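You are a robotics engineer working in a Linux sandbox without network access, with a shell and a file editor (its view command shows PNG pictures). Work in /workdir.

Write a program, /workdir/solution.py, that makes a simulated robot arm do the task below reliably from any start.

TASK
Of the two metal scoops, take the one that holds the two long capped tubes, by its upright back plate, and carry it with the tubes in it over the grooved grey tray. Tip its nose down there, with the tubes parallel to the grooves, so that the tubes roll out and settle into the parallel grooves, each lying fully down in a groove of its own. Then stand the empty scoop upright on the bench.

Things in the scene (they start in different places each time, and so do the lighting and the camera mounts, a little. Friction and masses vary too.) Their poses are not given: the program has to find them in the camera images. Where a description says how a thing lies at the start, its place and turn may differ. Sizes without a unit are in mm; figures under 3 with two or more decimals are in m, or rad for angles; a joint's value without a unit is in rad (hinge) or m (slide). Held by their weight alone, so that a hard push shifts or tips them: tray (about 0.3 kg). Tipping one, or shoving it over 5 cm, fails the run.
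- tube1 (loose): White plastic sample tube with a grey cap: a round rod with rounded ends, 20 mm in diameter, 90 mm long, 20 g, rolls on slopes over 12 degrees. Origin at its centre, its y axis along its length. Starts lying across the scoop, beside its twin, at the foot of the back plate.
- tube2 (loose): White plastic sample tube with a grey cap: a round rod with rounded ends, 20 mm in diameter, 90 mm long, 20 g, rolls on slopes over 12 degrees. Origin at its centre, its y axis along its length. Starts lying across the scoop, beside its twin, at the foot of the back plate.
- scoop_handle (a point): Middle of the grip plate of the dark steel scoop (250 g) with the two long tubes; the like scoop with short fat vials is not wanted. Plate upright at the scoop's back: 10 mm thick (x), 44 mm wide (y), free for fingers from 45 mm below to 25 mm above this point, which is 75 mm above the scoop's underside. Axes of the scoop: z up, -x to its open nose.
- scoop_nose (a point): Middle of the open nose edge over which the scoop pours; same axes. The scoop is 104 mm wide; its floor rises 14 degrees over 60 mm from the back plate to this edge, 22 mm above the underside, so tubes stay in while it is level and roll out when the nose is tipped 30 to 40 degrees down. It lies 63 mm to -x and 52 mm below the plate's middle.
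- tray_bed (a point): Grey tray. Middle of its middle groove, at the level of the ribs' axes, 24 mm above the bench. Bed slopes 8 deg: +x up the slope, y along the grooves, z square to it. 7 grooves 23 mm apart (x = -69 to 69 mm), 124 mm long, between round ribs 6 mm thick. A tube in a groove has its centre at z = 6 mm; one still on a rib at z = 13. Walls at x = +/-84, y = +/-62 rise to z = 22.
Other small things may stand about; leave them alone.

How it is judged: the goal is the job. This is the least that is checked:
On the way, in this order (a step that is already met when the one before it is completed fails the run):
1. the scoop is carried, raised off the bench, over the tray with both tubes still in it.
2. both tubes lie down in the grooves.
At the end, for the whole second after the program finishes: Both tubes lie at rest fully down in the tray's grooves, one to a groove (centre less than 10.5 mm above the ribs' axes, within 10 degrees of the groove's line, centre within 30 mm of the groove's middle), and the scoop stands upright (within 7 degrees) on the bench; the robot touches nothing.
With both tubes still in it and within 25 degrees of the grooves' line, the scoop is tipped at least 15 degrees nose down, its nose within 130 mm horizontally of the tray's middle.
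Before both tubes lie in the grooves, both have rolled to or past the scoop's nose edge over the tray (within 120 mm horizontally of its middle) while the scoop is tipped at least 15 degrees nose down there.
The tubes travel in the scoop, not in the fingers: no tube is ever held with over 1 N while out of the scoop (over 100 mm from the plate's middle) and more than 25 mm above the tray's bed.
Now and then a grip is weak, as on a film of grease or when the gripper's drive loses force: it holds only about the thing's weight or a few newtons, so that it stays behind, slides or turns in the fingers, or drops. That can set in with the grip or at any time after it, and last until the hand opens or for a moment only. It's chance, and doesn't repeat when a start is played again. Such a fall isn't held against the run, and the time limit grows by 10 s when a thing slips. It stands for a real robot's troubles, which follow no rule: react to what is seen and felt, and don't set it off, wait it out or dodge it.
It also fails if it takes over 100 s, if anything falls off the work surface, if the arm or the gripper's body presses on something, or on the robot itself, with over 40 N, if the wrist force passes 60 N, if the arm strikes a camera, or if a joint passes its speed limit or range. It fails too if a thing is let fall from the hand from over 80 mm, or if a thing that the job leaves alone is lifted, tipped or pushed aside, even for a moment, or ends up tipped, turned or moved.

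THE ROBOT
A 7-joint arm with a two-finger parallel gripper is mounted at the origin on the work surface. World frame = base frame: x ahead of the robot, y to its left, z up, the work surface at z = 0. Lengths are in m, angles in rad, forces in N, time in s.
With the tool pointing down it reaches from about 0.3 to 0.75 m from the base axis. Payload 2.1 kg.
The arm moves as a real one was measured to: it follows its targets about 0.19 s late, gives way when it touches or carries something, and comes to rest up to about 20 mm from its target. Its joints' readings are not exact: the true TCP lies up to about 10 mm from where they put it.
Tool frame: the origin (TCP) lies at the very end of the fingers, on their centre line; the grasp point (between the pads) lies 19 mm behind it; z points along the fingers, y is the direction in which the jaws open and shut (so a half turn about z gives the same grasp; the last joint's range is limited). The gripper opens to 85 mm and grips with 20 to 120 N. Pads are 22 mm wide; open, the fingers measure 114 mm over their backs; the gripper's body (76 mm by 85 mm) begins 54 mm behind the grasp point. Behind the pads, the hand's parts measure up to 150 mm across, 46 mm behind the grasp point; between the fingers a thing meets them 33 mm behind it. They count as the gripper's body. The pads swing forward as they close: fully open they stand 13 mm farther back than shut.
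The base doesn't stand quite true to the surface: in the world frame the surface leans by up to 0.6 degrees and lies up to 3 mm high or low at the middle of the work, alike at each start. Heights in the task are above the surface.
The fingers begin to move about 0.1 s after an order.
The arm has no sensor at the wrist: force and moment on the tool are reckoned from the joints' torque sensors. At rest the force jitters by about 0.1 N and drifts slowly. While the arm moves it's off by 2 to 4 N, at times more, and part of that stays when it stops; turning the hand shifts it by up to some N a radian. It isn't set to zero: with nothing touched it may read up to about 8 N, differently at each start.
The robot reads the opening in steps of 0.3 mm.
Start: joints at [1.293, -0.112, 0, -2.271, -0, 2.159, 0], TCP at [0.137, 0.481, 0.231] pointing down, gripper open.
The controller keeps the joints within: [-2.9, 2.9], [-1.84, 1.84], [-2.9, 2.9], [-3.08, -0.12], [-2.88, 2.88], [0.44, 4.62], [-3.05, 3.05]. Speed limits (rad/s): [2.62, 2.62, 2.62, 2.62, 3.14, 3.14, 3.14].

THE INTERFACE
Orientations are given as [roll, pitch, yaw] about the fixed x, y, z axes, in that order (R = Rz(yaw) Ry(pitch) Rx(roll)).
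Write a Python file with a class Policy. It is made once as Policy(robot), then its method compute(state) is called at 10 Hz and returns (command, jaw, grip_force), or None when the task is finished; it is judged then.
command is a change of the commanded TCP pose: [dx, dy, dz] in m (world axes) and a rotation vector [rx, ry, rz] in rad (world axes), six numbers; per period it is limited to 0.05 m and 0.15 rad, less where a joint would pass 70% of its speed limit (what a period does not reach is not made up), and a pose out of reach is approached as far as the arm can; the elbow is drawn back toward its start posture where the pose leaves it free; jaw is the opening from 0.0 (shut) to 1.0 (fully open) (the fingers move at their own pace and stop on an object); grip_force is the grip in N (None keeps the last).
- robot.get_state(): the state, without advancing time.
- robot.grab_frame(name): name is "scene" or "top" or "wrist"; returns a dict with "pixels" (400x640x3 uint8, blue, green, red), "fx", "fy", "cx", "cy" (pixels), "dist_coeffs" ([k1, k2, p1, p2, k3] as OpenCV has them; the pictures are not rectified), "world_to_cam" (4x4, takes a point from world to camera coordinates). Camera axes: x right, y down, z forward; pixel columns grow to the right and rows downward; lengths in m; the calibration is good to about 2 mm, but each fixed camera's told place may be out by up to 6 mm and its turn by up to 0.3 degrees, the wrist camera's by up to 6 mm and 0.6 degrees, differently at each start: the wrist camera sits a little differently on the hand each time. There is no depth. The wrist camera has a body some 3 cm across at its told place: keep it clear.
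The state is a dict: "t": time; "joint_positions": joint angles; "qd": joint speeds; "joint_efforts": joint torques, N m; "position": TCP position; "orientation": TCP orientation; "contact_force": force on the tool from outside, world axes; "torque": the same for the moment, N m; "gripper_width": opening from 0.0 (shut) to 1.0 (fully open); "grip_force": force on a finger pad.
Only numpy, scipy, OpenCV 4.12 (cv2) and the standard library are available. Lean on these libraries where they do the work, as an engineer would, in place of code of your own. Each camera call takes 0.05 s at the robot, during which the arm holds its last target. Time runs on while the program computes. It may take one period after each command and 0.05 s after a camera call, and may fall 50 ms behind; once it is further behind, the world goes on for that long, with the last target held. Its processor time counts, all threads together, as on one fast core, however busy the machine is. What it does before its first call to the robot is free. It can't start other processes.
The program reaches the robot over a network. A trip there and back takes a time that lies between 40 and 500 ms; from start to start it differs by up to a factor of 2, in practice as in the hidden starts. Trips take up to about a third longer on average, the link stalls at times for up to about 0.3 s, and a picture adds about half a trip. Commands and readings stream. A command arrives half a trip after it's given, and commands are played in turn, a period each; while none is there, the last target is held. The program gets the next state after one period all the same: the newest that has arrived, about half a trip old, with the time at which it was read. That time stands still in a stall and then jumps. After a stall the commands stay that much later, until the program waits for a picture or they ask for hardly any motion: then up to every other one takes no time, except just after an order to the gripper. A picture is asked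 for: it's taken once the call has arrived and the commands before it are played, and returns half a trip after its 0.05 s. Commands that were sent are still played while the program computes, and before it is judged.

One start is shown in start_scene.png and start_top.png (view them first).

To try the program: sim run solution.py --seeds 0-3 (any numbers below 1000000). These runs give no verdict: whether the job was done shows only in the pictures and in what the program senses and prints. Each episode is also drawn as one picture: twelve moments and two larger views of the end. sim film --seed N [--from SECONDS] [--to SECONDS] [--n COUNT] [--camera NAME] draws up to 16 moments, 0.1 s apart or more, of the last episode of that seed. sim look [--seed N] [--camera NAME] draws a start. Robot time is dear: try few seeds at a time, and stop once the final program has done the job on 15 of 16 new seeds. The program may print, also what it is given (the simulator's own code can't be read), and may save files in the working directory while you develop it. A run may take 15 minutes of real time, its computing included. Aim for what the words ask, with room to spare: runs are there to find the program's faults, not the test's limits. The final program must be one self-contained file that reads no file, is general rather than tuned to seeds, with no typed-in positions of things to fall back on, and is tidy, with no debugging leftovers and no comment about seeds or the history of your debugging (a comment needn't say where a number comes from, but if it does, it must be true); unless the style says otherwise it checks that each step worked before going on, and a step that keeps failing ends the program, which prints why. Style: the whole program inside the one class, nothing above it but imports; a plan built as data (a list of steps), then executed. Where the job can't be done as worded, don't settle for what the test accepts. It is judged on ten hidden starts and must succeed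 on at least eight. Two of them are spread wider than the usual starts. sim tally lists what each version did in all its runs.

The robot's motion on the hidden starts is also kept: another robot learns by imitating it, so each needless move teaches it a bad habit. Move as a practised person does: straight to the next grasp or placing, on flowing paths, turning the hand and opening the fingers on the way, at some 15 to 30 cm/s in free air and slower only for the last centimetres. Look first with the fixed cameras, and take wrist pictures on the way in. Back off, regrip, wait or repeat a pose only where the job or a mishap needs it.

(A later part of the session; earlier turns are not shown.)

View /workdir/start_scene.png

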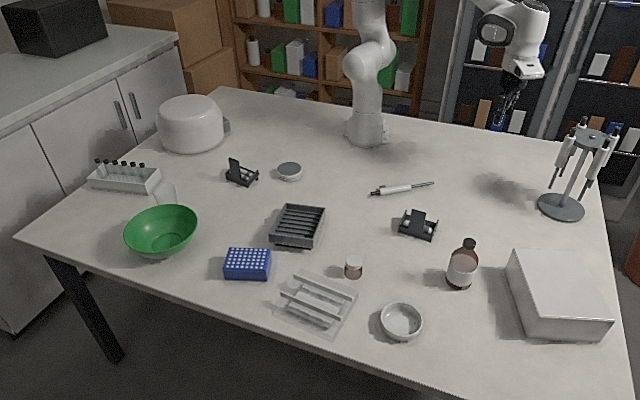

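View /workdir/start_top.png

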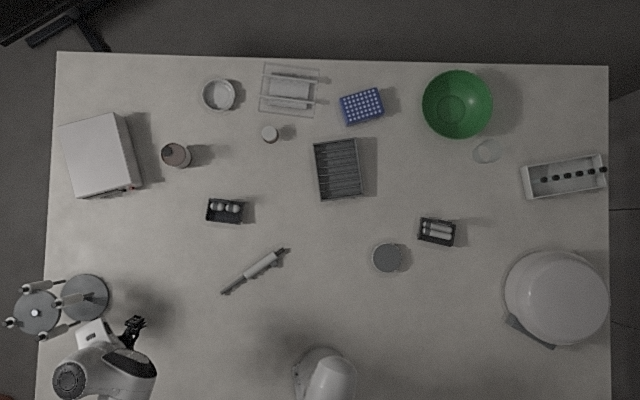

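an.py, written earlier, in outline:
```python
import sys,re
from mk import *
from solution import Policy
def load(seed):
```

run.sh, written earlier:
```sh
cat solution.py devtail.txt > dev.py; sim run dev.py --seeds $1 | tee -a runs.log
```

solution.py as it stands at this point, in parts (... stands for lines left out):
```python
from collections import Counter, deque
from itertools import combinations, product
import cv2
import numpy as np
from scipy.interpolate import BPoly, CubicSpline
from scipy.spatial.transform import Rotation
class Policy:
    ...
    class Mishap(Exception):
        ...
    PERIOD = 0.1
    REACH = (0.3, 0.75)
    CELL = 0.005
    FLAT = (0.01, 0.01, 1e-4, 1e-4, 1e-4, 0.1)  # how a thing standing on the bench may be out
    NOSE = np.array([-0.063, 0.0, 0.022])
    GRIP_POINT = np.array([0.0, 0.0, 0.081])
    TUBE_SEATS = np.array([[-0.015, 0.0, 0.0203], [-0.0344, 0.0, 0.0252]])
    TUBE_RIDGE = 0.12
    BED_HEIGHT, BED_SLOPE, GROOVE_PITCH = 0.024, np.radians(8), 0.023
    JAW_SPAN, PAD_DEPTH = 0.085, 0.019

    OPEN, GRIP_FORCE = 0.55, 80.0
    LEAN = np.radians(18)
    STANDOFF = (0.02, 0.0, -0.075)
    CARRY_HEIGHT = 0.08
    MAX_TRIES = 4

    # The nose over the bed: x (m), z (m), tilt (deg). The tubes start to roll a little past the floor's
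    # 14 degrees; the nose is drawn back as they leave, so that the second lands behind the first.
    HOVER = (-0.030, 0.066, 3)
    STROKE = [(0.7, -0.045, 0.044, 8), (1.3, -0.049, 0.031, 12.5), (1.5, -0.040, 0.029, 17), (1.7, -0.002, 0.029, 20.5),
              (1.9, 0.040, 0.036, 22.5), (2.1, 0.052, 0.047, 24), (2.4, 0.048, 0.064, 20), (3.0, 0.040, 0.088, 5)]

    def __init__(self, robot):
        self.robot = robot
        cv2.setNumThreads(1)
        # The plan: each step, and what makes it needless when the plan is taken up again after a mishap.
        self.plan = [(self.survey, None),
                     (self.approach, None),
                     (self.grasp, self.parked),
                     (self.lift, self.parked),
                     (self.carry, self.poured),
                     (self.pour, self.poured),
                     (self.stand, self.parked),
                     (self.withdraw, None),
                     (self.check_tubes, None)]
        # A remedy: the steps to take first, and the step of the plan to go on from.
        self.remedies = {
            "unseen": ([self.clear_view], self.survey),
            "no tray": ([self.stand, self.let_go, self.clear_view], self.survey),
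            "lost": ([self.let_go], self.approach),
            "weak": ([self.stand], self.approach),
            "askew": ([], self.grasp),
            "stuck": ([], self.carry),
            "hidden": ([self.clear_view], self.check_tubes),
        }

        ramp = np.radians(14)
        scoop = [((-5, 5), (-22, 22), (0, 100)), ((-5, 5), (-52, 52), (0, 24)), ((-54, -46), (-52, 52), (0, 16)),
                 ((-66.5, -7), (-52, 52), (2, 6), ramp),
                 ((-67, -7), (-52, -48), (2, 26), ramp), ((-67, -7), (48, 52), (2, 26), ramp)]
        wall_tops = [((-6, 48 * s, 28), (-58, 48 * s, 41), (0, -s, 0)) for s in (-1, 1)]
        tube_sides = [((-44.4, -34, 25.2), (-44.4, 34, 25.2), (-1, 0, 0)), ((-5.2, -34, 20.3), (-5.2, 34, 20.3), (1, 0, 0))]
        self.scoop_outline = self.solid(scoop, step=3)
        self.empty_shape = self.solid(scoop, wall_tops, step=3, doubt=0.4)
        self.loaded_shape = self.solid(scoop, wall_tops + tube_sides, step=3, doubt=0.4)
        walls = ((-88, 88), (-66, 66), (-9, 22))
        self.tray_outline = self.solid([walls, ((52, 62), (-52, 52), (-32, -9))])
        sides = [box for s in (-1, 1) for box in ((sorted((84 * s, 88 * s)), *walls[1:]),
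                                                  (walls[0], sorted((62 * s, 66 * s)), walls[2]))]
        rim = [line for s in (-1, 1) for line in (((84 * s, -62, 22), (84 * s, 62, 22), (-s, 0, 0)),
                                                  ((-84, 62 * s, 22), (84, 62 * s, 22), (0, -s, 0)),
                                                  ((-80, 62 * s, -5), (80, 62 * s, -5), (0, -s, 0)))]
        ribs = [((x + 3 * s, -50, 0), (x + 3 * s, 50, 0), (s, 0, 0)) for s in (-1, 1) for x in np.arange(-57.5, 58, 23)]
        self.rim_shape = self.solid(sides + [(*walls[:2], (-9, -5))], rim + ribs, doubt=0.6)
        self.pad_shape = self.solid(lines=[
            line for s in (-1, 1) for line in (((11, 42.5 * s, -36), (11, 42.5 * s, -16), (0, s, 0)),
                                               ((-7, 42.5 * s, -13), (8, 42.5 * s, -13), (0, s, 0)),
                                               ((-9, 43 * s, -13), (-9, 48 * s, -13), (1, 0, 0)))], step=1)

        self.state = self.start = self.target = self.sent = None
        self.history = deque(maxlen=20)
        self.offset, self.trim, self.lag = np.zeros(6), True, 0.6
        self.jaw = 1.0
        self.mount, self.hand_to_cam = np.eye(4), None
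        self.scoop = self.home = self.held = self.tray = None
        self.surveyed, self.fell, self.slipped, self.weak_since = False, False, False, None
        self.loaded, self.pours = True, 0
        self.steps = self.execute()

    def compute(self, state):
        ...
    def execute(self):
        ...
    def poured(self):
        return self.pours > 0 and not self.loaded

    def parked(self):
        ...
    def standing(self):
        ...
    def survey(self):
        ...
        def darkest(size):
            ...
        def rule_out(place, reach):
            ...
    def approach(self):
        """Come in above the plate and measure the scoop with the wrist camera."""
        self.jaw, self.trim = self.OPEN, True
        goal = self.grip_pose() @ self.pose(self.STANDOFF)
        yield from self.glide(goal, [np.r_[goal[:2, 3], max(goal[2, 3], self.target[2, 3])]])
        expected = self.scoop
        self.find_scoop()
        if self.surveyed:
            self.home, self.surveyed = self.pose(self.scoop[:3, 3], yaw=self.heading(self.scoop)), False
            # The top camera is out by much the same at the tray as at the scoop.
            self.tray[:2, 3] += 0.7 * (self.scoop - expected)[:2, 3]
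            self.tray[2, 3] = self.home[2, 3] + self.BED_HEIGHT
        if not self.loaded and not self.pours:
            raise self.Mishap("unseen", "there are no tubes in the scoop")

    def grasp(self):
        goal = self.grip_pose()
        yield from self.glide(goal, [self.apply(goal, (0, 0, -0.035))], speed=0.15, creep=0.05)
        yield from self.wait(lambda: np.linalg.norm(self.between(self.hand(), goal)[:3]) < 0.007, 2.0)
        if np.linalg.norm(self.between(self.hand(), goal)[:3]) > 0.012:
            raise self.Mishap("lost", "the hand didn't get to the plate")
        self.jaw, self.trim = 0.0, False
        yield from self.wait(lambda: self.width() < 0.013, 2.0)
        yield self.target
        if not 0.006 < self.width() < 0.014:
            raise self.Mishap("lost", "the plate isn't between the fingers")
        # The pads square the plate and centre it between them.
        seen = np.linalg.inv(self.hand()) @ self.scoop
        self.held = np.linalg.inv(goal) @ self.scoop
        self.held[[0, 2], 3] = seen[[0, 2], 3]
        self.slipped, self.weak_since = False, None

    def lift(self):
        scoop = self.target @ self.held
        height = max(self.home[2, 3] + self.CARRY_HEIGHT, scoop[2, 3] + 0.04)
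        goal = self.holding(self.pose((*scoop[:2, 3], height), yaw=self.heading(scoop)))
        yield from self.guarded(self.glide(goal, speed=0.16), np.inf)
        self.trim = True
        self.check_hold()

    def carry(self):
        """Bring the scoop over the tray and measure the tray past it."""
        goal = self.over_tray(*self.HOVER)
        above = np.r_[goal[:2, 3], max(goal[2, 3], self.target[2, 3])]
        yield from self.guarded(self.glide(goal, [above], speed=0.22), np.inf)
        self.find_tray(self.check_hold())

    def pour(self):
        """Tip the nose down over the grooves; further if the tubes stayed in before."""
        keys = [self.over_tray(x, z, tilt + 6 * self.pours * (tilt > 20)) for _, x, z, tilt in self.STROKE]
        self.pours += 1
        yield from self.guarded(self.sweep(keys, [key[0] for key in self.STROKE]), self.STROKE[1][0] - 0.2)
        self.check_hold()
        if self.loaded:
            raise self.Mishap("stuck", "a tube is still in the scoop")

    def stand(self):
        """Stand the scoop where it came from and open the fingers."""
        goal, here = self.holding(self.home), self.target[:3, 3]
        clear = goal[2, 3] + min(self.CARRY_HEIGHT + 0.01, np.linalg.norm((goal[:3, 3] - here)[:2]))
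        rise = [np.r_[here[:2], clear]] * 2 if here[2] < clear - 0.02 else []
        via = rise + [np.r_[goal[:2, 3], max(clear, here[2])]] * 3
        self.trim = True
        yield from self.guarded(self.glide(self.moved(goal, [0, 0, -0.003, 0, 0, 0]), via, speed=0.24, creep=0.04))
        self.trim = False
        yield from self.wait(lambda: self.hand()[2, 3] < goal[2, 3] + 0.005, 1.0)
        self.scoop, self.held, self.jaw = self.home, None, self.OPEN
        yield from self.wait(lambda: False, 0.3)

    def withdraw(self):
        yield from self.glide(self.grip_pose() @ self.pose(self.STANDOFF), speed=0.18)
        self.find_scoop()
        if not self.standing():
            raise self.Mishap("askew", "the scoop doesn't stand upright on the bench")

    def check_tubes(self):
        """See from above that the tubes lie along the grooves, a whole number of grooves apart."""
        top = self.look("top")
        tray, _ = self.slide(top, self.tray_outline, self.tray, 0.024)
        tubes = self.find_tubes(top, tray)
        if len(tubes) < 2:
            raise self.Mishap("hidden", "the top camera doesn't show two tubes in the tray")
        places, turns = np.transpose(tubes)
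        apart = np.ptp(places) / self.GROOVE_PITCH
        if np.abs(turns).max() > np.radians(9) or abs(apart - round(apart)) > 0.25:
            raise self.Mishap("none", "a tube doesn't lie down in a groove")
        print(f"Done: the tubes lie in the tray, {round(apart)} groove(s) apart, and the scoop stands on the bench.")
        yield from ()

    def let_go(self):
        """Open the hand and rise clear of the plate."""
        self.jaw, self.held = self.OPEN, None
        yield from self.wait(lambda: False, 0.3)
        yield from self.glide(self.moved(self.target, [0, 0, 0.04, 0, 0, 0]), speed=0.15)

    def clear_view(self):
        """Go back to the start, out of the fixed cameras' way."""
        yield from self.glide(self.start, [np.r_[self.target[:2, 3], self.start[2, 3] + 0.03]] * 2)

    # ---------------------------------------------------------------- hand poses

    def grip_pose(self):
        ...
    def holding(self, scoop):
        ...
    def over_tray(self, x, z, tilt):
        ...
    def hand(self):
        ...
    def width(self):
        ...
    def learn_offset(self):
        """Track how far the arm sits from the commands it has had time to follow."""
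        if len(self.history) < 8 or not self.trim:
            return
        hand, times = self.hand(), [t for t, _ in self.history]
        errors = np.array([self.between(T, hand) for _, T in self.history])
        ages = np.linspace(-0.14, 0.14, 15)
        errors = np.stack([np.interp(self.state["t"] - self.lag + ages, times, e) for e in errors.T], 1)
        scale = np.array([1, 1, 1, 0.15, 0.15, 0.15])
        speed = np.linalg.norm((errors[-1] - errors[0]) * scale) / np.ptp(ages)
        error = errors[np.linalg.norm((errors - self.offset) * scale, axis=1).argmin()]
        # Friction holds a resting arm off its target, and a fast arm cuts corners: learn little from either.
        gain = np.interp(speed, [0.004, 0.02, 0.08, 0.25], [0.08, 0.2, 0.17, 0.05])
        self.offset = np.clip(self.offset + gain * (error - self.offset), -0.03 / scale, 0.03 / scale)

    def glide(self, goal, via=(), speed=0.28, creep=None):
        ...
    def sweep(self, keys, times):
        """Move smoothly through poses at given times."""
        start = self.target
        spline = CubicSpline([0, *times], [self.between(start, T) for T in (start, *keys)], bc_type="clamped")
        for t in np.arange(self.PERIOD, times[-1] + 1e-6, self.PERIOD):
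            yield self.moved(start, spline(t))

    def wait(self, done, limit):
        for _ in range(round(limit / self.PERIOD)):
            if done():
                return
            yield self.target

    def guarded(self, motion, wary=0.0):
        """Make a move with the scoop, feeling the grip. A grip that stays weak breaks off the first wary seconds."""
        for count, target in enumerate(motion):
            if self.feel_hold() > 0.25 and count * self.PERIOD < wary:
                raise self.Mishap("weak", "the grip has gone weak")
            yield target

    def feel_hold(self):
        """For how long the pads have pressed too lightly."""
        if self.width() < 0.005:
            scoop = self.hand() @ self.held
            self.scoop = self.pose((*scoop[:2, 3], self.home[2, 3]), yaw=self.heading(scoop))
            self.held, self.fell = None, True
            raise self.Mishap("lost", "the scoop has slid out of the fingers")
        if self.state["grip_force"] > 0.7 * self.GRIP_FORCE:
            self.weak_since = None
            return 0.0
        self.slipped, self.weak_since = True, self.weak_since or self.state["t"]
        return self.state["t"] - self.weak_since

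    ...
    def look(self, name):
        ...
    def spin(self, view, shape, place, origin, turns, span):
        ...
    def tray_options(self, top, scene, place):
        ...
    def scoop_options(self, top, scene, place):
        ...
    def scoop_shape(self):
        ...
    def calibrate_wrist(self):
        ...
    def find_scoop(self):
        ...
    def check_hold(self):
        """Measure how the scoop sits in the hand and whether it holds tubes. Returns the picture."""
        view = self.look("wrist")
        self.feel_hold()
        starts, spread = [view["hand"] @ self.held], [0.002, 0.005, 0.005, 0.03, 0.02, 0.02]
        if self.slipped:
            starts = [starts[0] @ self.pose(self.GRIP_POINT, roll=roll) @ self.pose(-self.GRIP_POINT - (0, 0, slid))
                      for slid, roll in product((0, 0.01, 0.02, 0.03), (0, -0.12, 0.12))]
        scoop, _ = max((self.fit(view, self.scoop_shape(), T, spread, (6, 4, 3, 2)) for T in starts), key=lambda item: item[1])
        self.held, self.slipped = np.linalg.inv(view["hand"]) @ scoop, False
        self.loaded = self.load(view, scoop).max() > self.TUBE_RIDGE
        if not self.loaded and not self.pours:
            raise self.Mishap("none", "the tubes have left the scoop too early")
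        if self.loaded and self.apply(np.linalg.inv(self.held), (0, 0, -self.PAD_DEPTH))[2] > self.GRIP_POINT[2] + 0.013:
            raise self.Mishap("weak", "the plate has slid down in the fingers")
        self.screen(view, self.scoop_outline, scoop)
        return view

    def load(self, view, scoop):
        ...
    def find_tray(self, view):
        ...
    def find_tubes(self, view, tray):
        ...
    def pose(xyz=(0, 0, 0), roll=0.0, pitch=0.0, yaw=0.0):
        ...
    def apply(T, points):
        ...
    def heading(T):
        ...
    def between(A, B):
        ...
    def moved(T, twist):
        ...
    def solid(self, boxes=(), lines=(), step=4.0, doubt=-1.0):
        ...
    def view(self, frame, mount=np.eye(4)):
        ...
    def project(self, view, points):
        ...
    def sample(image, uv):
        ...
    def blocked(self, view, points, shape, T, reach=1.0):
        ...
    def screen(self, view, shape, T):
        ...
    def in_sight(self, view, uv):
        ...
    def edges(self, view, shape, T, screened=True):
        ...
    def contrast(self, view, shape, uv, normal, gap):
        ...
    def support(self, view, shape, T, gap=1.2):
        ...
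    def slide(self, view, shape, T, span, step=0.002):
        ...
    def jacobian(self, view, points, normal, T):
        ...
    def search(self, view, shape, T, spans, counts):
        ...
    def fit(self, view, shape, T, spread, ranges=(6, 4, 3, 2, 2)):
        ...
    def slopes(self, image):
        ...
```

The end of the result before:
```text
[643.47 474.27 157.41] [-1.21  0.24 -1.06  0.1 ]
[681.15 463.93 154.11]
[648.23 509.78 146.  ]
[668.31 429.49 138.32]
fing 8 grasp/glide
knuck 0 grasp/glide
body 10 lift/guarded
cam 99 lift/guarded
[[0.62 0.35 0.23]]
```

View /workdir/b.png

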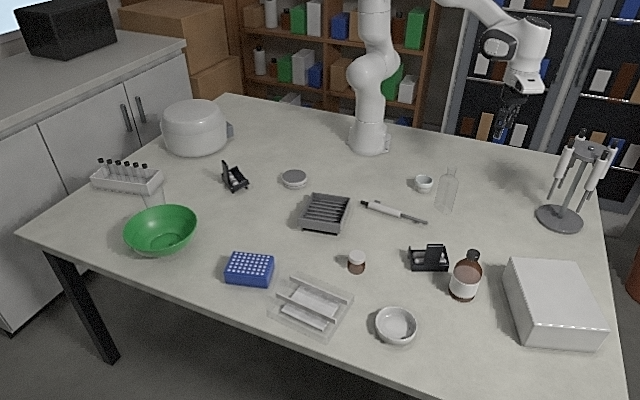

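```bash
cd /workdir && cat > t11.py <<'E'
from an import *
import glob
ims=[];seen=set()
for p in sorted(glob.glob('d/p*.pkl'))+sorted(glob.glob('d/r*.pkl'))+sorted(glob.glob('d/s*.pkl')):
    d=pickle.load(open(p,'rb'));fr={'top':d['top'],'scene':d['scene']} if isinstance(d,dict) else {'top':d[1][0][2],'scene':d[1][1][2]}
    key=round(fr['top']['world_to_cam'][0,3],7)
    if key in seen: continue
    seen.add(key);s.look=lambda n:s.view(fr[n]);s.hand_to_cam=1
    list(s.survey());v=s.view(fr['scene']);im=fr['scene']['pixels'].copy()
    G=s.pose(s.apply(s.tray,(.033,0,0))*[1,1,0],yaw=s.heading(s.tray));c=[(5,52,0),(5,-52,0),(-67,52,0),(-67,-52,0)]
    P=np.vstack([s.apply(T,np.array(c)/1e3) for T in(s.scoop,G)])
    cv2.polylines(im,[cv2.convexHull(s.project(v,P).round().astype(np.int32))],True,(0,0,255),1)
    ims.append(im[140:300,170:500])
sheet(ims,5)
E
python3 t11.py
```

View /workdir/a.png

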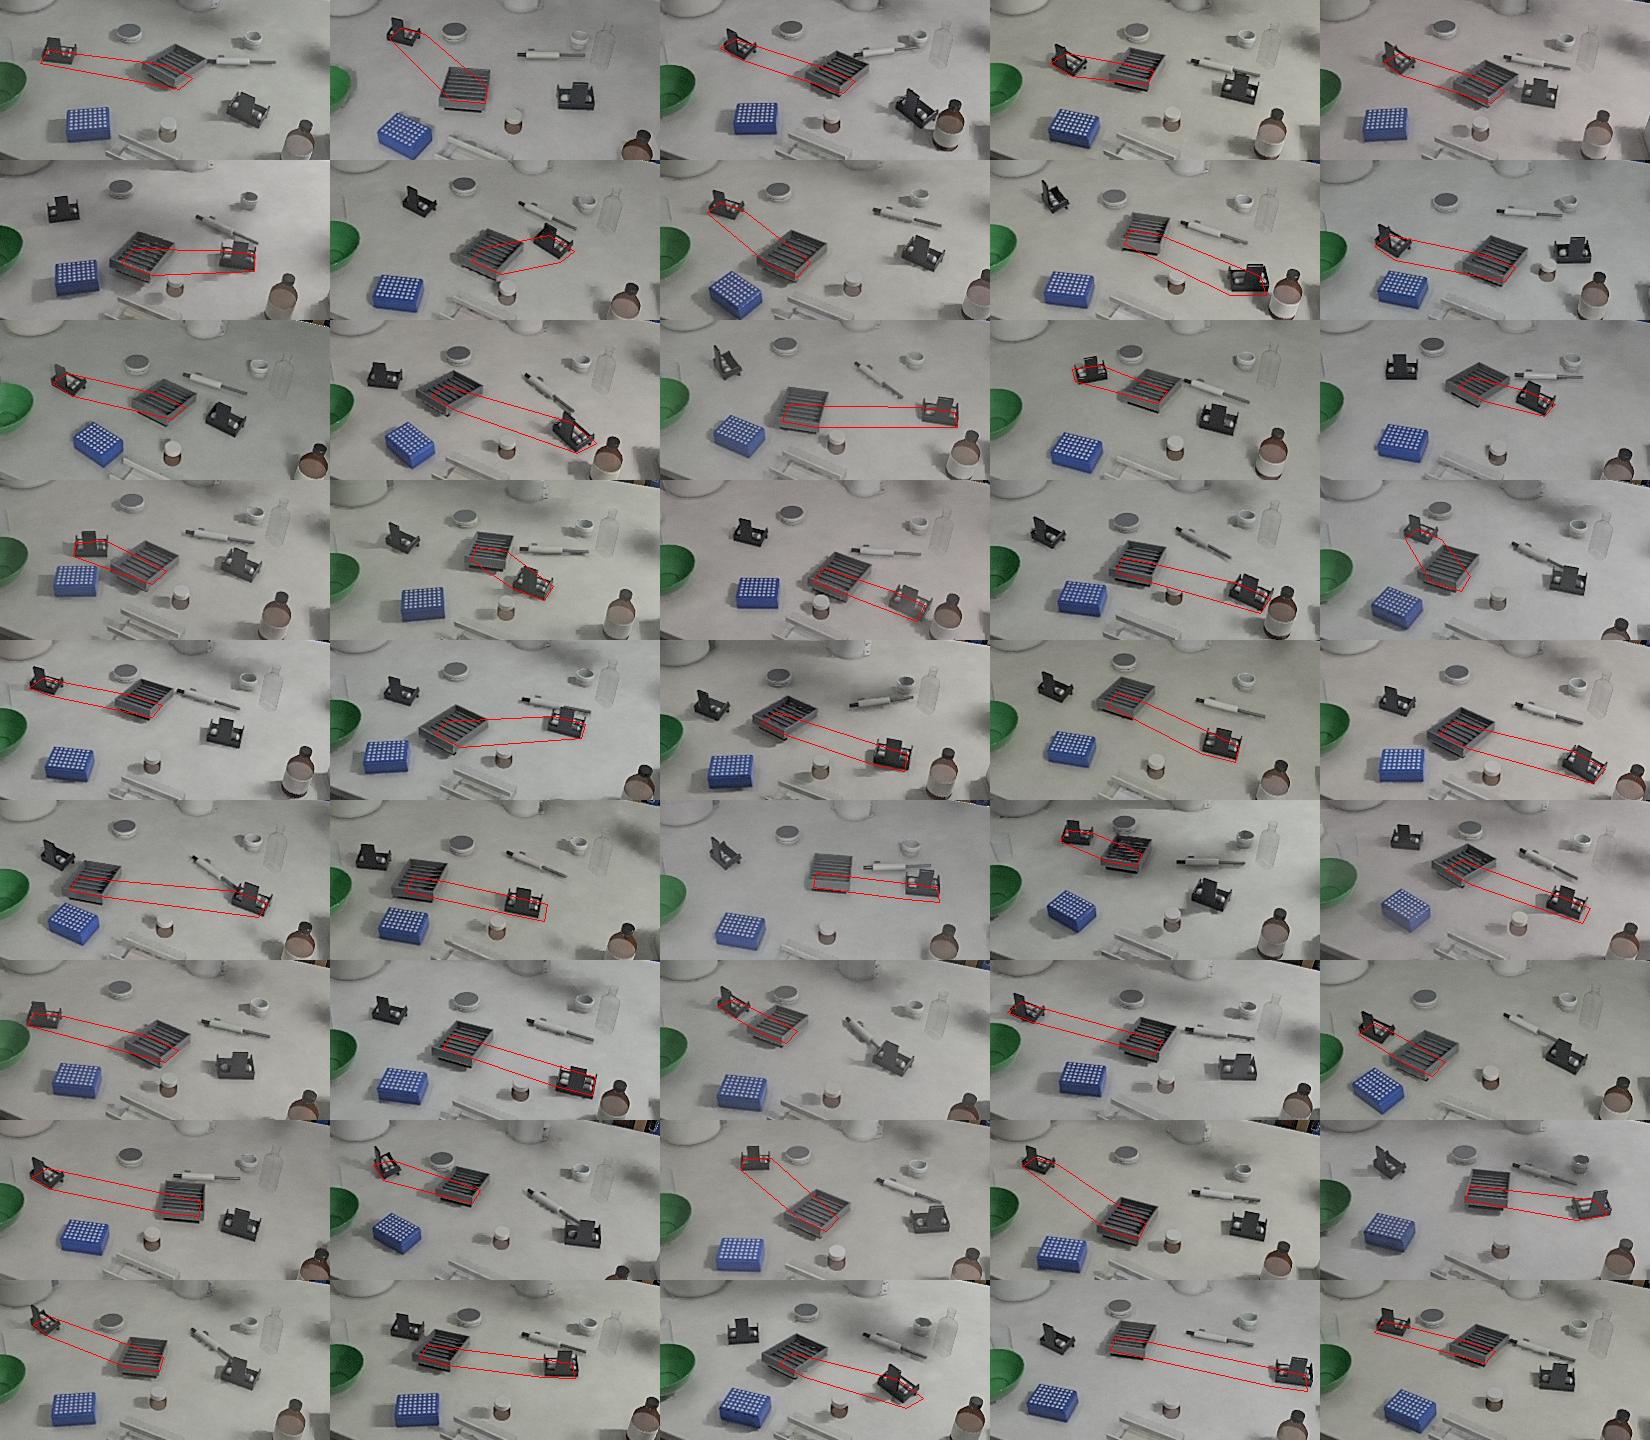

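```bash
cd /workdir && python3 - <<'E'
t=open('solution.py').read()
def rep(a,b):
    global t
    assert t.count(a)==1,a
    t=t.replace(a,b)
def block(a,b,new):
    global t
    i=t.index(a);j=t.index(b,i);t=t[:i]+new+t[j:]
rep("                     (self.lift, self.parked),\n                     (self.carry, self.poured),\n","                     (self.carry, self.parked),\n")
rep('"weak": ([self.stand], self.approach),','"weak": ([self.stand, self.find_again], self.grasp),')
rep("    CARRY_HEIGHT = 0.08\n","    CARRY_HEIGHT = 0.08\n    SAG = np.array([0, 0, -0.008, 0, 0, 0])  # how far the arm gives under the scoop\n")
rep("self.offset, self.trim, self.lag = np.zeros(6), True, 0.6","self.offset, self.learn_from, self.lag = np.zeros(6), 0.0, 0.6")
rep("self.loaded, self.pours = True, 0","self.loaded, self.tipped, self.extra_tilt = True, False, 0")
rep("return self.pours > 0 and not self.loaded","return self.tipped and not self.loaded")
t=t.replace("not self.pours:","not self.tipped:")
rep("self.jaw, self.trim = self.OPEN, True","self.jaw, self.learn_from = self.OPEN, 0.0")
rep("or not self.trim:",'or self.state["t"] < self.learn_from:')
block("    def grasp(self):","    def check_tubes",'''    def grasp(self):
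        goal = self.grip_pose()
        above = goal[:3, 3] + (0, 0, max(0.0, 0.7 * (self.target - goal)[2, 3]))
        yield from self.glide(goal, [above], speed=0.15, creep=0.05)
        yield from self.pause(0.2)
        self.jaw = 0.0
        yield from self.pause(2.0, until=lambda: self.width() < 0.013)
        self.learn_from = np.inf
        yield self.target
        if not 0.006 < self.width() < 0.014 or np.linalg.norm(self.between(self.hand(), goal)[:3]) > 0.014:
            raise self.Mishap("lost", "the plate isn't between the fingers")
        # The pads square the plate and centre it between them.
        seen = np.linalg.inv(self.hand()) @ self.scoop
        self.held = np.linalg.inv(goal) @ self.scoop
        self.held[[0, 2], 3] = seen[[0, 2], 3]
        self.offset = self.offset + self.SAG
        self.slipped, self.weak_since = False, None

    def carry(self):
        """Lift the scoop and bring it over the tray, and measure the tray past it. An empty scoop is only lifted."""
        here = self.target[:3, 3]
        rise = max(self.home[2, 3] + self.CARRY_HEIGHT - (self.target @ self.held)[2, 3], 0.04)
        top, poured = here + (0, 0, rise), self.poured()
        goal = self.moved(self.target, [0, 0, rise, 0, 0, 0]) if poured else self.over_tray(*self.HOVER)
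        above = np.r_[goal[:2, 3], max(goal[2, 3], top[2])]
        self.learn_from = self.state["t"] + self.lag + 0.5
        yield from self.guarded(self.glide(goal, [top] * 3 + [above], speed=0.22), wary=np.inf)
        view = self.check_hold()
        if not poured:
            self.find_tray(view)

    def pour(self):
        """Tip the nose down over the grooves; further if a tube stayed in before."""
        keys = [self.over_tray(x, z, tilt + self.extra_tilt * (tilt > 20)) for _, x, z, tilt in self.STROKE]
        self.tipped = True
        yield from self.guarded(self.sweep(keys, [key[0] for key in self.STROKE]), wary=self.STROKE[1][0] - 0.2)
        self.check_hold()
        if self.loaded:
            self.extra_tilt += 6
            raise self.Mishap("stuck", "a tube is still in the scoop")

    def stand(self):
        """Stand the scoop where it came from and open the fingers."""
        goal, here = self.holding(self.home), self.target[:3, 3]
        clear = goal[2, 3] + min(self.CARRY_HEIGHT + 0.01, np.linalg.norm((goal[:3, 3] - here)[:2]))
        rise = [np.r_[here[:2], clear]] * 2 if here[2] < clear - 0.02 else []
        via = rise + [np.r_[goal[:2, 3], max(clear, here[2])]] * 3
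        yield from self.guarded(self.glide(self.moved(goal, [0, 0, -0.003, 0, 0, 0]), via, speed=0.24, creep=0.04))
        self.learn_from = np.inf
        yield from self.guarded(self.pause(0.3))
        yield from self.guarded(self.pause(1.0, until=lambda: self.hand()[2, 3] < goal[2, 3] + 0.015))
        self.scoop = self.home
        self.release()
        yield from self.pause(0.3)

    def withdraw(self):
        goal = self.grip_pose() @ self.pose(self.STANDOFF)
        yield from self.glide(goal, [self.target[:3, 3] + (0, 0, 0.05)], speed=0.18)
        self.find_scoop()
        if not self.standing():
            raise self.Mishap("askew", "the scoop doesn't stand upright on the bench")

''')
block("    def let_go","    def clear_view",'''    def find_again(self):
        """Measure the scoop between the open fingers."""
        self.find_scoop()
        yield from ()

    def let_go(self):
        """Open the hand and rise clear of the plate."""
        self.release()
        yield from self.pause(0.3)
        yield from self.glide(self.moved(self.target, [0, 0, 0.04, 0, 0, 0]), speed=0.15)

''')
block("    def wait(self","    def guarded",'''    def pause(self, seconds, until=lambda: False):
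        for _ in range(round(seconds / self.PERIOD)):
            if until():
                return
            yield self.target

    def release(self):
        if self.held is not None:
            self.offset = self.offset - self.SAG
        self.jaw, self.held = self.OPEN, None

''')
rep("            self.held, self.fell = None, True\n","            self.fell = True\n            self.release()\n")
open('solution.py','w').write(t)
E
grep -n "trim\|self.wait\|pours" solution.py; sh run.sh 17-19 | grep -v drawn; python3 an.py t 17 | cut -c1-140
```

```text
seed 17: ran (21.62 s, 1.02 s of it while the program computed)
  peaks (forces smoothed over 0.04 s; joint_speed as a share of its limit): {'wrist_N': 4.3, 'joint_speed': 0.28}
  printed:
    Done: the tubes lie in the tray, 4 groove(s) apart, and the scoop stands on the bench.
    LOG 21061
seed 18: ran (20.77 s, 0.73 s of it while the program computed)
  peaks (forces smoothed over 0.04 s; joint_speed as a share of its limit): {'wrist_N': 7.42, 'joint_speed': 0.35}
  printed:
    Done: the tubes lie in the tray, 1 groove(s) apart, and the scoop stands on the bench.
    LOG 28280
seed 19: ran (20.57 s, 0.77 s of it while the program computed)
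  peaks (forces smoothed over 0.04 s; joint_speed as a share of its limit): {'wrist_N': 11.18, 'joint_speed': 0.41}
  printed:
    Done: the tubes lie in the tray, 1 groove(s) apart, and the scoop stands on the bench.
    LOG 68415
3 run
seed 17 lag 0.7855333333333333
0 1.82 approach/glide [-2.2  0.7 -0.   0.1  0.  -0.2] [0. 0. 0.] [ 1.5 -0.1 -1.7] w85.1 g0 
1 2.80 approach/glide [-11.2   3.4   0.    0.6   0.   -1.1] [0. 0. 0.] [ 1.5 -0.1 -1.7] w85.1 g0 
2 2.90 approach/glide [-29.    8.8   0.2   1.5   0.1  -2.9] [0. 0. 0.] [ 1.5 -0.  -1.7] w85.1 g0 
3 2.98 approach/glide [-53.6  16.3   0.8   2.7   0.1  -5.4] [0. 0. 0.] [ 1.5 -0.1 -1.7] w85.1 g0 
4 3.10 approach/glide [-80.4  24.5   1.9   4.1   0.1  -8.1] [0. 0. 0.] [ 1.5 -0.1 -1.7] w85.1 g0 
5 3.17 approach/glide [-107.1   32.6    3.5    5.5    0.2  -10.8] [0. 0. 0.] [ 1.5 -0.  -1.7] w85.1 g0 
6 3.25 approach/glide [-133.8   40.8    5.8    6.8    0.2  -13.5] [0. 0. 0.] [ 1.5 -0.  -1.7] w85.1 g0 
7 3.39 approach/glide [-159.9   48.7    9.     8.2    0.3  -16.2] [0. 0. 0.] [ 1.  -0.  -1.3] w67.0 g0 
8 3.42 approach/glide [-186.    56.7   13.1    9.5    0.3  -18.9] [-0.9  0.3 -0. ] [ 0.8 -0.1 -1.1] w63.6 g0 
9 3.53 approach/glide [-205.9   62.7   17.9   10.8    0.5  -20.9] [-1.2  0.3 -0.1] [ 0.3 -0.8 -0.4] w47.5 g0 
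10 3.67 approach/glide [-210.2   62.5   23.2   11.5    0.6  -21.3] [-1.1  0.2 -0.3] [ 0.   0.2 -0.6] w46.9 g0 
11 3.81 approach/glide [-198.5   57.5   31.7   11.4    0.5  -20.7] [-1.2  0.1 -0.4] [ 1.7  0.2 -0.8] w46.9 g0 
12 3.91 approach/glide [-193.3   55.4   44.4   11.6    0.5  -20.9] [-1.3 -0.1 -0.5] [ 1.7  0.  -0.5] w46.9 g0 
13 4.01 approach/glide [-183.6   52.2   60.6   11.7    0.5  -20.8] [-1.4 -0.2 -0.6] [ 1.5  0.1 -1. ] w46.9 g0 
14 4.10 approach/glide [-167.6   47.3   76.    11.5    0.4  -20.3] [-1.3 -0.4 -0.7] [ 1.3  0.3 -2.1] w46.9 g0 
15 4.20 approach/glide [-143.3   39.8   83.3   10.7    0.3  -18.6] [-0.8 -0.7 -0.8] [ 1.2 -0.3 -0.2] w46.9 g0 
16 4.30 approach/glide [-117.4   32.    82.2    9.5    0.2  -16.2] [-0.9 -0.8 -0.9] [ 1.4 -0.5 -0.3] w46.9 g0 
17 4.36 approach/glide [-102.6   27.5   79.1    8.7    0.2  -14.7] [-0.9 -1.  -1.1] [ 2.  -0.2  0.2] w46.9 g0 
18 5.22 grasp/glide [-7.5 -1.8 -5.1 -0.5  0.8 -1.4] [-0.9 -1.2 -1.3] [-0.2 -0.4 -1.4] w46.9 g0 
19 5.33 grasp/glide [-8.6  3.9 -1.9 -0.4  0.7 -1.4] [-1.3 -1.2 -1.5] [-0.3 -0.5 -2.1] w46.9 g0 
20 5.43 grasp/glide [-13.   12.5   2.2  -0.3   0.7  -1.6] [-1.7 -1.3 -1.8] [-0.3 -0.5 -2.1] w46.9 g0 
21 5.51 grasp/glide [-19.3  23.2   8.2  -0.4   0.8  -1.9] [-2.  -1.3 -1.9] [-0.5 -0.7 -2.2] w46.9 g0 
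22 5.62 grasp/glide [-25.5  33.7  16.5  -0.4   1.   -2.3] [-2.4 -1.3 -2.1] [-0.5 -0.8 -2.2] w46.9 g0 
23 5.73 grasp/glide [-30.4  41.8  26.4  -0.5   1.1  -2.6] [-2.7 -1.3 -2.3] [-0.4 -0.8 -2.1] w46.9 g0 
24 5.83 grasp/glide [-33.3  46.6  36.7  -0.5   1.2  -2.9] [-3.  -1.2 -2.4] [-0.5 -0.6 -2.2] w46.9 g0 
25 5.88 grasp/glide [-34.4  48.6  45.4  -0.6   1.3  -3.1] [-3.2 -1.2 -2.5] [-0.5 -0.5 -2.1] w46.9 g0 
26 5.92 grasp/glide [-34.6  49.   51.   -0.6   1.2  -3. ] [-3.6 -1.2 -2.7] [-0.6 -0.4 -2. ] w46.9 g0 
27 6.12 grasp/glide [-29.3  44.4  53.7  -0.8   1.   -2.6] [-3.7 -1.2 -2.6] [-1.3  1.1 -0.7] w46.9 g0 
28 6.22 grasp/glide [-22.4  37.7  52.   -0.8   0.9  -2.2] [-3.3 -1.2 -2.5] [-0.5  1.  -0.6] w46.9 g0 
29 6.24 grasp/glide [-21.1  36.2  51.2  -0.7   0.8  -2.2] [-3.  -1.2 -2.5] [-0.6  0.6 -0.5] w46.9 g0 
30 6.40 grasp/pause [-9.3 19.6 39.9 -0.6  0.6 -1.7] [-2.7 -1.1 -2.4] [ 0.7 -0.5 -1.1] w46.9 g0 
31 6.53 grasp/pause [-3.   8.4 27.2 -0.5  0.5 -1.3] [-2.5 -1.  -2.3] [ 1.2 -1.6 -0.8] w46.9 g0 
32 6.57 grasp/pause [-1.8  5.9 22.8 -0.5  0.5 -1.2] [-2.4 -0.9 -2.3] [ 1.3 -1.  -1.3] w46.9 g0 
33 6.65 grasp/pause [-0.7  2.8 14.7 -0.5  0.5 -1. ] [-2.4 -0.8 -2.2] [ 1.2 -1.  -1.5] w46.9 g0 
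34 6.82 grasp/pause [-0.7  1.8  3.7 -0.5  0.5 -0.6] [-2.8 -0.6 -2.2] [ 0.2 -0.6 -1.6] w46.9 g0 
35 6.92 grasp/pause [-0.5  2.   1.2 -0.5  0.4 -0.4] [-2.9 -0.4 -2.2] [ 0.8 -1.  -1.8] w46.9 g0 
36 7.02 grasp/pause [-0.3  2.2  1.  -0.5  0.4 -0.4] [-3.  -0.3 -2.2] [ 0.8 -1.  -1.8] w46.9 g0 
37 7.12 grasp/pause [ 0.1  2.4  1.1 -0.5  0.3 -0.3] [-3.  -0.1 -2.2] [ 0.9 -1.1 -1.8] w46.9 g0 
38 7.21 grasp/pause [ 0.3  2.5  1.1 -0.5  0.3 -0.3] [-3.  -0.  -2.1] [ 0.7 -1.2 -2. ] w46.3 g0 
39 7.30 grasp/pause [ 0.5  2.5  1.1 -0.5  0.2 -0.2] [-2.9  0.1 -2. ] [ 0.8 -1.  -2.1] w33.7 g0 
40 7.42 grasp/pause [ 0.6  2.5  0.9 -0.5  0.2 -0.1] [-2.9  0.2 -2. ] [ 0.8 -1.  -2.2] w16.1 g0 
41 7.51 grasp [ 0.9  2.6  0.9 -0.5  0.1 -0. ] [-2.7  0.3 -1.9] [ 0.9 -0.  -2.7] w8.9 g79 
42 7.62 carry/guarded [-126.1  326.4   15.1    3.3    6.6   27.1] [-2.7  0.3 -9.9] [ 0.2 -1.  -1.2] w8.9 g79 
43 7.69 carry/guarded [-126.1  326.4   15.1    3.3    6.6   27.1] [-2.7  0.3 -9.9] [ 0.1 -1.1 -0.9] w8.9 g79 
44 7.79 carry/guarded [-125.9  326.3   15.1    3.3    6.6   27.1] [-2.7  0.3 -9.9] [-0.1 -1.  -0.7] w8.9 g79 
45 7.89 carry/guarded [-125.7  326.3   15.     3.3    6.6   27.1] [-2.7  0.3 -9.9] [-0.1 -0.8 -0.5] w8.9 g79 
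46 7.97 carry/guarded [-125.6  326.3   15.     3.3    6.5   27.1] [-2.7  0.3 -9.9] [-0.1 -0.8 -0.4] w8.9 g79 
47 8.13 carry/guarded [-125.3  326.2   14.9    3.3    6.5   27.1] [-2.7  0.3 -9.9] [-0.4 -0.9  1. ] w8.9 g79 
48 8.21 carry/guarded [-125.2  326.2   14.9    3.3    6.5   27.2] [-2.7  0.3 -9.9] [-0.1 -0.9 -0. ] w8.9 g79 
49 8.30 carry/guarded [-125.2  326.3   15.     3.3    6.5   27.1] [-2.7  0.3 -9.9] [ 0.5 -1.  -3.9] w8.9 g79 
50 8.43 carry/guarded [-124.1  326.6   16.4    3.4    6.4   27.1] [-2.7  0.3 -9.9] [ 0.1 -0.9 -5.5] w8.9 g79 
51 8.47 carry/guarded [-123.4  327.1   17.6    3.5    6.2   27. ] [-2.7  0.3 -9.9] [-0.  -0.6 -5.3] w8.9 g79 
52 8.62 carry/guarded [-120.   327.1   32.8    3.5    6.    26.5] [-2.7  0.3 -9.9] [-0.5 -0.4 -6. ] w8.9 g79 
53 8.73 carry/guarded [-115.3  324.6   54.7    3.3    5.9   25.6] [-2.7  0.3 -9.9] [ 0.4  2.  -5.4] w8.9 g79 
54 8.83 carry/guarded [-108.6  318.1   73.3    3.3    5.7   24.3] [-2.7  0.3 -9.9] [ 1.2  1.8 -3.8] w8.9 g79 
55 8.93 carry/guarded [-100.1  305.1   84.9    3.3    5.4   22.5] [-1.9  0.4 -9.8] [ 0.6  0.8 -3.9] w8.9 g79 
56 9.03 carry/guarded [-93.3 285.2  88.9   3.1   5.5  20.4] [-1.1  0.4 -9.6] [ 1.6 -0.3 -3.8] w8.9 g79 
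57 9.08 carry/guarded [-90.9 273.5  89.1   2.8   5.7  19.3] [-0.4  0.7 -9.4] [ 1.9 -0.3 -3.1] w8.9 g79 
58 9.23 carry/guarded [-85.3 238.1  87.5   1.9   6.4  16.5] [ 0.   0.8 -9.4] [ 0.3  2.7 -3.6] w8.9 g79 
59 9.32 carry/guarded [-81.9 220.6  86.3   1.5   6.6  15.2] [ 0.4  0.9 -9.5] [ 0.6  0.4 -3.8] w8.9 g79 
60 9.43 carry/guarded [-76.6 197.5  84.8   1.2   6.6  13.5] [ 0.7  1.  -9.7] [ 0.8  0.7 -4.6] w8.9 g79 
61 9.53 carry/guarded [-72.1 179.3  84.    1.1   6.5  12.2] [ 1.   0.9 -9.8] [ 0.6  1.4 -4.6] w8.9 g79 
62 9.62 carry/guarded [-67.8 161.   83.3   0.9   6.5  10.9] [ 1.2  0.8 -9.9] [ 0.8  0.5 -4.5] w8.9 g79 
63 9.71 carry/guarded [-63.7 142.5  82.4   0.7   6.5   9.6] [ 1.3  0.7 -9.9] [ 1.3 -1.5 -5.8] w8.9 g79 
64 9.82 carry/guarded [-58.7 118.9  81.    0.5   6.4   7.9] [ 1.4  0.9 -9.9] [ 1.2 -0.3 -4.6] w8.9 g79 
65 9.92 carry/guarded [-54.6 100.4  79.7   0.4   6.3   6.6] [  1.5   1.  -10. ] [ 0.4 -0.3 -3.5] w8.9 g79 
66 10.72 pour/guarded [-35.1   2.6  75.9  -0.    5.   -0.7] [  1.6   0.8 -10. ] [ 1.8 -1.  -3.9] w8.9 g79 
67 10.89 pour/guarded [-35.3   4.4  75.8   0.    5.1  -0.5] [ 1.2  0.9 -9.7] [ 1.6 -1.7 -4.1] w8.9 g79 
68 11.02 pour/guarded [-35.4   4.7  75.7   0.    5.1  -0.4] [ 0.9  1.  -9.5] [ 1.8 -1.7 -4.1] w8.9 g79 
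69 11.11 pour/guarded [-35.4   4.7  75.7   0.    5.1  -0.4] [ 0.6  1.1 -9.2] [ 1.7 -1.8 -4.1] w8.9 g79 
70 11.21 pour/guarded [-35.4   4.7  75.7   0.    5.1  -0.4] [ 0.3  1.2 -9. ] [ 1.7 -1.8 -4.1] w8.9 g79 
71 11.28 pour/guarded [-35.4   4.7  75.7   0.    5.1  -0.4] [ 0.1  1.3 -8.7] [ 1.7 -1.7 -4.1] w8.9 g79 
72 11.41 pour/guarded [-35.2   4.7  75.5   0.    5.   -0.4] [-0.1  1.4 -8.5] [ 1.8 -2.  -4.1] w8.9 g79 
73 11.51 pour/guarded [-34.8   4.3  74.1   0.1   4.8  -0. ] [-0.3  1.6 -8.4] [ 1.8 -1.6 -3.8] w8.9 g79 
74 11.59 pour/guarded [-34.7   3.2  71.6   0.1   4.5   0.4] [-0.5  1.6 -8.4] [ 1.9 -1.  -3.8] w8.9 g79 
75 11.72 pour/guarded [-35.7   0.7  65.6   0.2   3.9   1.2] [-0.4  1.5 -8.5] [ 2.  -1.3 -3.4] w8.9 g79 
76 11.82 pour/guarded [-37.4  -1.5  58.9   0.1   3.2   1.5] [-0.1  1.1 -8.8] [ 2.4 -2.  -3.9] w8.9 g79 
77 11.93 pour/guarded [-39.8  -2.9  52.7   0.    2.5   1.6] [ 0.3  0.8 -9. ] [ 2.4 -1.2 -3.3] w8.9 g79 
78 12.03 pour/guarded [-42.   -3.6  46.9  -0.    1.8   1.7] [ 0.6  0.5 -9.3] [ 2.2 -1.2 -3. ] w8.9 g79 
79 12.11 pour/guarded [-44.2  -3.9  42.7  -0.    1.3   1.7] [ 0.9  0.3 -9.5] [ 2.2 -0.9 -2.8] w8.9 g79 
80 12.21 pour/guarded [-46.5  -4.1  38.8   0.    0.9   1.7] [ 1.   0.2 -9.8] [ 2.  -1.2 -2.8] w8.9 g79 
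81 12.32 pour/guarded [-48.1  -4.   35.7   0.    0.4   1.6] [  1.    0.1 -10. ] [ 2.1 -0.9 -2.5] w8.9 g79 
82 12.37 pour/guarded [-48.5  -3.9  34.8  -0.    0.2   1.6] [  1.   -0.  -10.2] [ 2.1 -0.7 -2.6] w8.9 g79 
83 12.52 pour/guarded [-48.8  -3.4  31.9  -0.1  -0.8   1.3] [  1.1  -0.1 -10.5] [ 1.7 -0.2 -3.2] w8.9 g79 
84 12.62 pour/guarded [-48.   -3.   30.   -0.3  -2.    1.2] [  1.3  -0.2 -10.8] [ 1.8 -0.5 -2.8] w8.9 g79 
85 12.72 pour/guarded [-46.7  -3.   28.5  -0.4  -3.5   1.1] [  1.7  -0.4 -11. ] [ 1.5 -0.5 -3.2] w8.9 g79 
86 12.80 pour/guarded [-45.   -3.1  27.3  -0.6  -5.2   1. ] [  2.2  -0.6 -11.2] [ 1.4 -0.6 -3.9] w8.9 g79 
87 12.90 pour/guarded [-41.5  -2.7  26.4  -0.6  -7.5   1. ] [  2.5  -0.7 -11.5] [ 0.7 -0.6 -4.7] w8.9 g79 
88 13.02 pour/guarded [-32.6  -1.5  26.8  -0.3  -9.9   0.7] [  2.5  -0.7 -11.5] [ 0.8 -1.  -5. ] w8.9 g79 
89 13.08 pour/guarded [-25.9  -0.6  28.2   0.1 -11.    0.5] [  2.5  -0.6 -11.3] [ 0.6 -1.  -5.5] w8.9 g79 
90 13.22 pour/guarded [ -2.9  -0.7  36.3   0.4 -13.1   0.1] [  2.5  -0.7 -10.5] [ 0.5 -1.2 -4. ] w8.9 g79 
91 13.32 pour/guarded [ 15.9  -1.3  42.4   0.4 -14.5   0. ] [ 1.8 -0.8 -9.1] [ 2.3 -1.8 -3.9] w8.9 g82 
92 13.39 pour/guarded [ 28.7  -1.3  46.5   0.3 -15.5  -0. ] [ 1.1 -0.8 -7.5] [ 2.7 -1.5 -3.9] w8.9 g85 
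93 13.53 pour/guarded [ 41.1  -0.4  51.7   0.4 -16.5  -0. ] [-0.7 -0.7 -7.3] [ 1.5 -0.8 -2.9] w8.9 g85 
94 13.58 pour/guarded [ 43.6   0.9  53.1   0.6 -16.7  -0.3] [-1.9 -0.5 -7.4] [ 0.7 -0.9 -3.9] w8.9 g85 
95 13.68 pour/guarded [ 45.    3.7  54.6   1.1 -16.5  -0.9] [-2.6 -0.1 -7.6] [ 0.7 -0.6 -4.8] w8.9 g84 
96 14.54 stand/guarded [-1.2 -1.   0.9 -0.  -2.3 -0.9] [-3.2  0.4 -8. ] [ 1.3 -0.1 -3.8] w8.9 g84 
97 14.61 stand/guarded [ 2.  -8.6 -0.3 -0.1 -2.3 -1.4] [-3.3  0.4 -8. ] [ 1.3 -0.4 -3.8] w8.9 g84 
98 14.71 stand/guarded [  7.3 -23.8  -1.1  -0.1  -2.3  -2.4] [-3.3  0.3 -8.1] [ 1.4  0.1 -3.6] w8.9 g84 
99 14.79 stand/guarded [ 14.4 -44.7  -1.1  -0.   -2.5  -3.8] [-3.3  0.3 -8.2] [ 1.3  0.3 -3.8] w8.9 g84 
100 14.95 stand/guarded [ 22.3 -67.4  -0.8   0.   -2.8  -5.3] [-3.3  0.3 -8.2] [ 1.2  0.4 -3.9] w8.9 g84 
101 15.05 stand/guarded [ 30.2 -90.2  -0.7   0.1  -3.   -6.8] [-3.3  0.2 -8.2] [ 1.3  0.5 -4. ] w8.9 g84 
102 15.15 stand/guarded [  38.  -112.7   -0.7    0.2   -3.3   -8.3] [-3.3  0.2 -8.3] [ 1.3  0.3 -3.9] w8.9 g84 
103 15.24 stand/guarded [  45.8 -134.5   -0.7    0.2   -3.5   -9.8] [-3.3  0.2 -8.4] [ 1.4  0.1 -3.9] w8.9 g84 
104 15.35 stand/guarded [  53.2 -153.4   -1.1    0.4   -3.6  -11. ] [-3.3  0.4 -8.5] [ 2.  -1.2 -4. ] w8.9 g84 
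105 15.42 stand/guarded [  60.3 -170.9   -1.6    0.5   -3.7  -12.1] [-3.1  0.5 -8.6] [ 1.9 -1.7 -4.7] w8.9 g84 
106 15.56 stand/guarded [  65.2 -172.5   -3.3    0.7   -3.2  -11.8] [-2.6  0.6 -8.9] [ 1.4 -1.9 -4.2] w8.9 g84 
107 15.62 stand/guarded [  70.7 -180.6   -4.1    0.7   -3.   -12. ] [-2.   0.9 -9.2] [ 2.3 -2.  -3.5] w8.9 g84 
108 15.72 stand/guarded [  73.7 -178.5   -4.9    0.8   -2.6  -11.4] [-1.1  1.3 -9.6] [ 1.2 -1.5 -4. ] w8.9 g84 
109 15.81 stand/guarded [  75.9 -179.8   -4.9    0.8   -2.4  -11.3] [-0.4  1.5 -9.9] [ 2.2 -0.3 -3.6] w8.9 g84 
110 15.93 stand/guarded [  74.3 -173.6   -4.2    0.8   -2.   -10.7] [  0.2   1.7 -10.1] [ 1.2 -0.9 -2.7] w8.9 g84 
111 16.02 stand/guarded [  74.3 -175.    -2.5    0.8   -1.9  -10.7] [  0.6   1.9 -10.2] [-0.4 -0.7 -2.4] w8.9 g84 
112 16.15 stand/guarded [  70.9 -167.7    0.9    0.7   -1.6  -10.1] [  1.1   1.9 -10.3] [ 1.3 -0.4 -3.2] w8.9 g84 
113 16.23 stand/guarded [  70.6 -169.7    9.7    0.7   -1.6  -10.3] [  1.5   2.1 -10.5] [ 1.7 -0.8 -3.6] w8.9 g84 
114 16.36 stand/guarded [  61.2 -149.7   29.5    0.6   -1.5   -9.7] [  1.8   2.1 -10.6] [ 3.1  0.1 -3.2] w8.9 g84 
115 16.46 stand/guarded [  51.  -129.    47.8    0.6   -1.4   -9. ] [  1.9   2.2 -10.8] [ 2.1 -1.6 -3.1] w8.9 g84 
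116 16.54 stand/guarded [  41.9 -111.4   62.8    0.5   -1.2   -7.8] [  2.    2.1 -10.9] [ 0.8 -1.5 -3.6] w8.9 g84 
117 16.64 stand/guarded [ 31.1 -90.3  75.6   0.5  -1.1  -6.3] [  1.9   2.2 -11. ] [ 1.8 -0.8 -3.3] w8.9 g84 
118 16.73 stand/guarded [ 21.7 -71.   86.2   0.5  -1.   -4.9] [  1.6   2.  -10.9] [ 2.2 -1.1 -3.2] w8.9 g84 
119 16.82 stand/guarded [ 13.  -51.5  93.3   0.5  -0.9  -3.5] [  1.2   1.9 -10.7] [ 0.4 -0.6 -3. ] w8.9 g84 
120 16.96 stand/guarded [  1.7 -24.   93.    0.6  -0.8  -1.6] [  0.7   1.9 -10.3] [ 1.8  1.1 -1.9] w8.9 g84 
121 17.06 stand/guarded [ -6.5 -10.9  83.6   0.2  -0.1  -0.5] [ -0.2   1.7 -10.3] [-0.3  0.1 -1.9] w8.9 g84 
122 17.15 stand/guarded [-11.8  -5.3  68.3  -0.    0.7   0.1] [ -1.2   1.4 -10. ] [-0.5  0.8 -3. ] w8.9 g84 
123 17.26 stand/guarded [-13.5  -3.3  47.6  -0.    1.5   0.3] [-2.4  1.1 -9.9] [ 0.1 -0.4 -3.4] w8.9 g84 
124 17.36 stand/guarded [-12.3  -4.5  30.5  -0.    1.9   0.2] [-2.4  1.1 -9.9] [ 0.5  0.  -4.8] w8.9 g84 
125 17.44 stand/guarded [-11.1  -6.   19.6  -0.1   2.1   0. ] [-2.4  1.1 -9.9] [ 0.3  0.1 -5. ] w8.9 g84 
126 17.54 stand/pause [-10.3  -7.   10.6  -0.1   2.2  -0.1] [-2.4  1.1 -1.9] [ 0.2  0.3 -3.9] w8.9 g84 
127 17.64 stand/pause [-10.   -7.3   5.6  -0.1   2.2  -0.1] [-2.4  1.1 -1.9] [-0.8  0.7 -3.7] w8.9 g84 
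128 17.76 stand/pause [-9.5 -7.   3.7 -0.2  2.  -0.2] [-2.4  1.1 -1.9] [-0.6  1.1 -3.6] w8.9 g84 
129 17.86 withdraw/glide [-8.3 -6.5  1.4 -0.3  1.8 -0.1] [-2.4  1.1 -1.9] [-1.   1.  -3.6] w8.9 g84 
130 17.94 withdraw/glide [-6.9 -6.7 -6.9 -0.3  1.6 -0.1] [-2.4  1.1 -1.9] [-1.1  0.9 -3.5] w8.9 g84 
131 18.00 withdraw/glide [ -5.   -9.4 -21.7  -0.2   1.4  -0.1] [-2.4  1.1 -1.9] [-1.2  0.9 -3.7] w8.9 g84 
132 18.07 withdraw/glide [ -1.4 -16.4 -37.7  -0.2   1.3   0. ] [-2.4  1.1 -1.9] [-0.9  1.  -3.8] w8.9 g84 
133 18.25 withdraw/glide [  4.3 -26.8 -51.1  -0.2   1.    0.1] [-2.4  1.1 -1.9] [-0.7  1.  -1. ] w24.7 g0 
134 18.35 withdraw/glide [  9.1 -37.  -60.1  -0.1   0.9   0.2] [-2.4  1.1 -1.9] [-0.5  0.9 -0.8] w39.7 g0 
135 18.45 withdraw/glide [ 11.7 -42.8 -64.3  -0.2   0.8   0.3] [-2.4  1.1 -1.9] [-0.4  0.8 -0.9] w46.6 g0 
136 18.56 withdraw/glide [ 12.8 -44.3 -64.7  -0.3   0.7   0.3] [-2.4  1.1 -1.9] [-0.5  0.6 -1. ] w46.9 g0 
137 20.02  [ 4.7 -0.1 -3.2  0.2 -0.4  0.7] [-2.4  1.1 -1.9] [-0.1  0.1 -2.1] w46.9 g0 
  approach/glide loaded_shape 0.87 [481.3 340.1   8.1   0.1  -0.8  21.9] inhand [  -9.3   25.   129.9 -162.3    2.7   86.6]
  carry/guarded loaded_shape 0.64 [541.7 -17.5  79.   -0.   -2.9  -5. ] inhand [  24.    -1.3   59.7 -162.3    0.3   90.2]
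  carry/guarded rim_shape 0.64 [522.5 -21.7  26.1  -0.   -8.   -4.6] inhand [  34.3  -22.3  111.1 -162.1    5.3   91.3]
  pour/guarded loaded_shape 0.72 [609.9 -27.4 107.    0.7  -9.2  -6. ] inhand [  24.    -1.    59.8 -162.3   -0.4   90.1]
  withdraw/glide empty_shape 0.84 [476.5 333.9   7.4  -0.1  -0.1  21.8] inhand [   7.4  -14.2  123.6 -162.2   -0.7   90.3]
```

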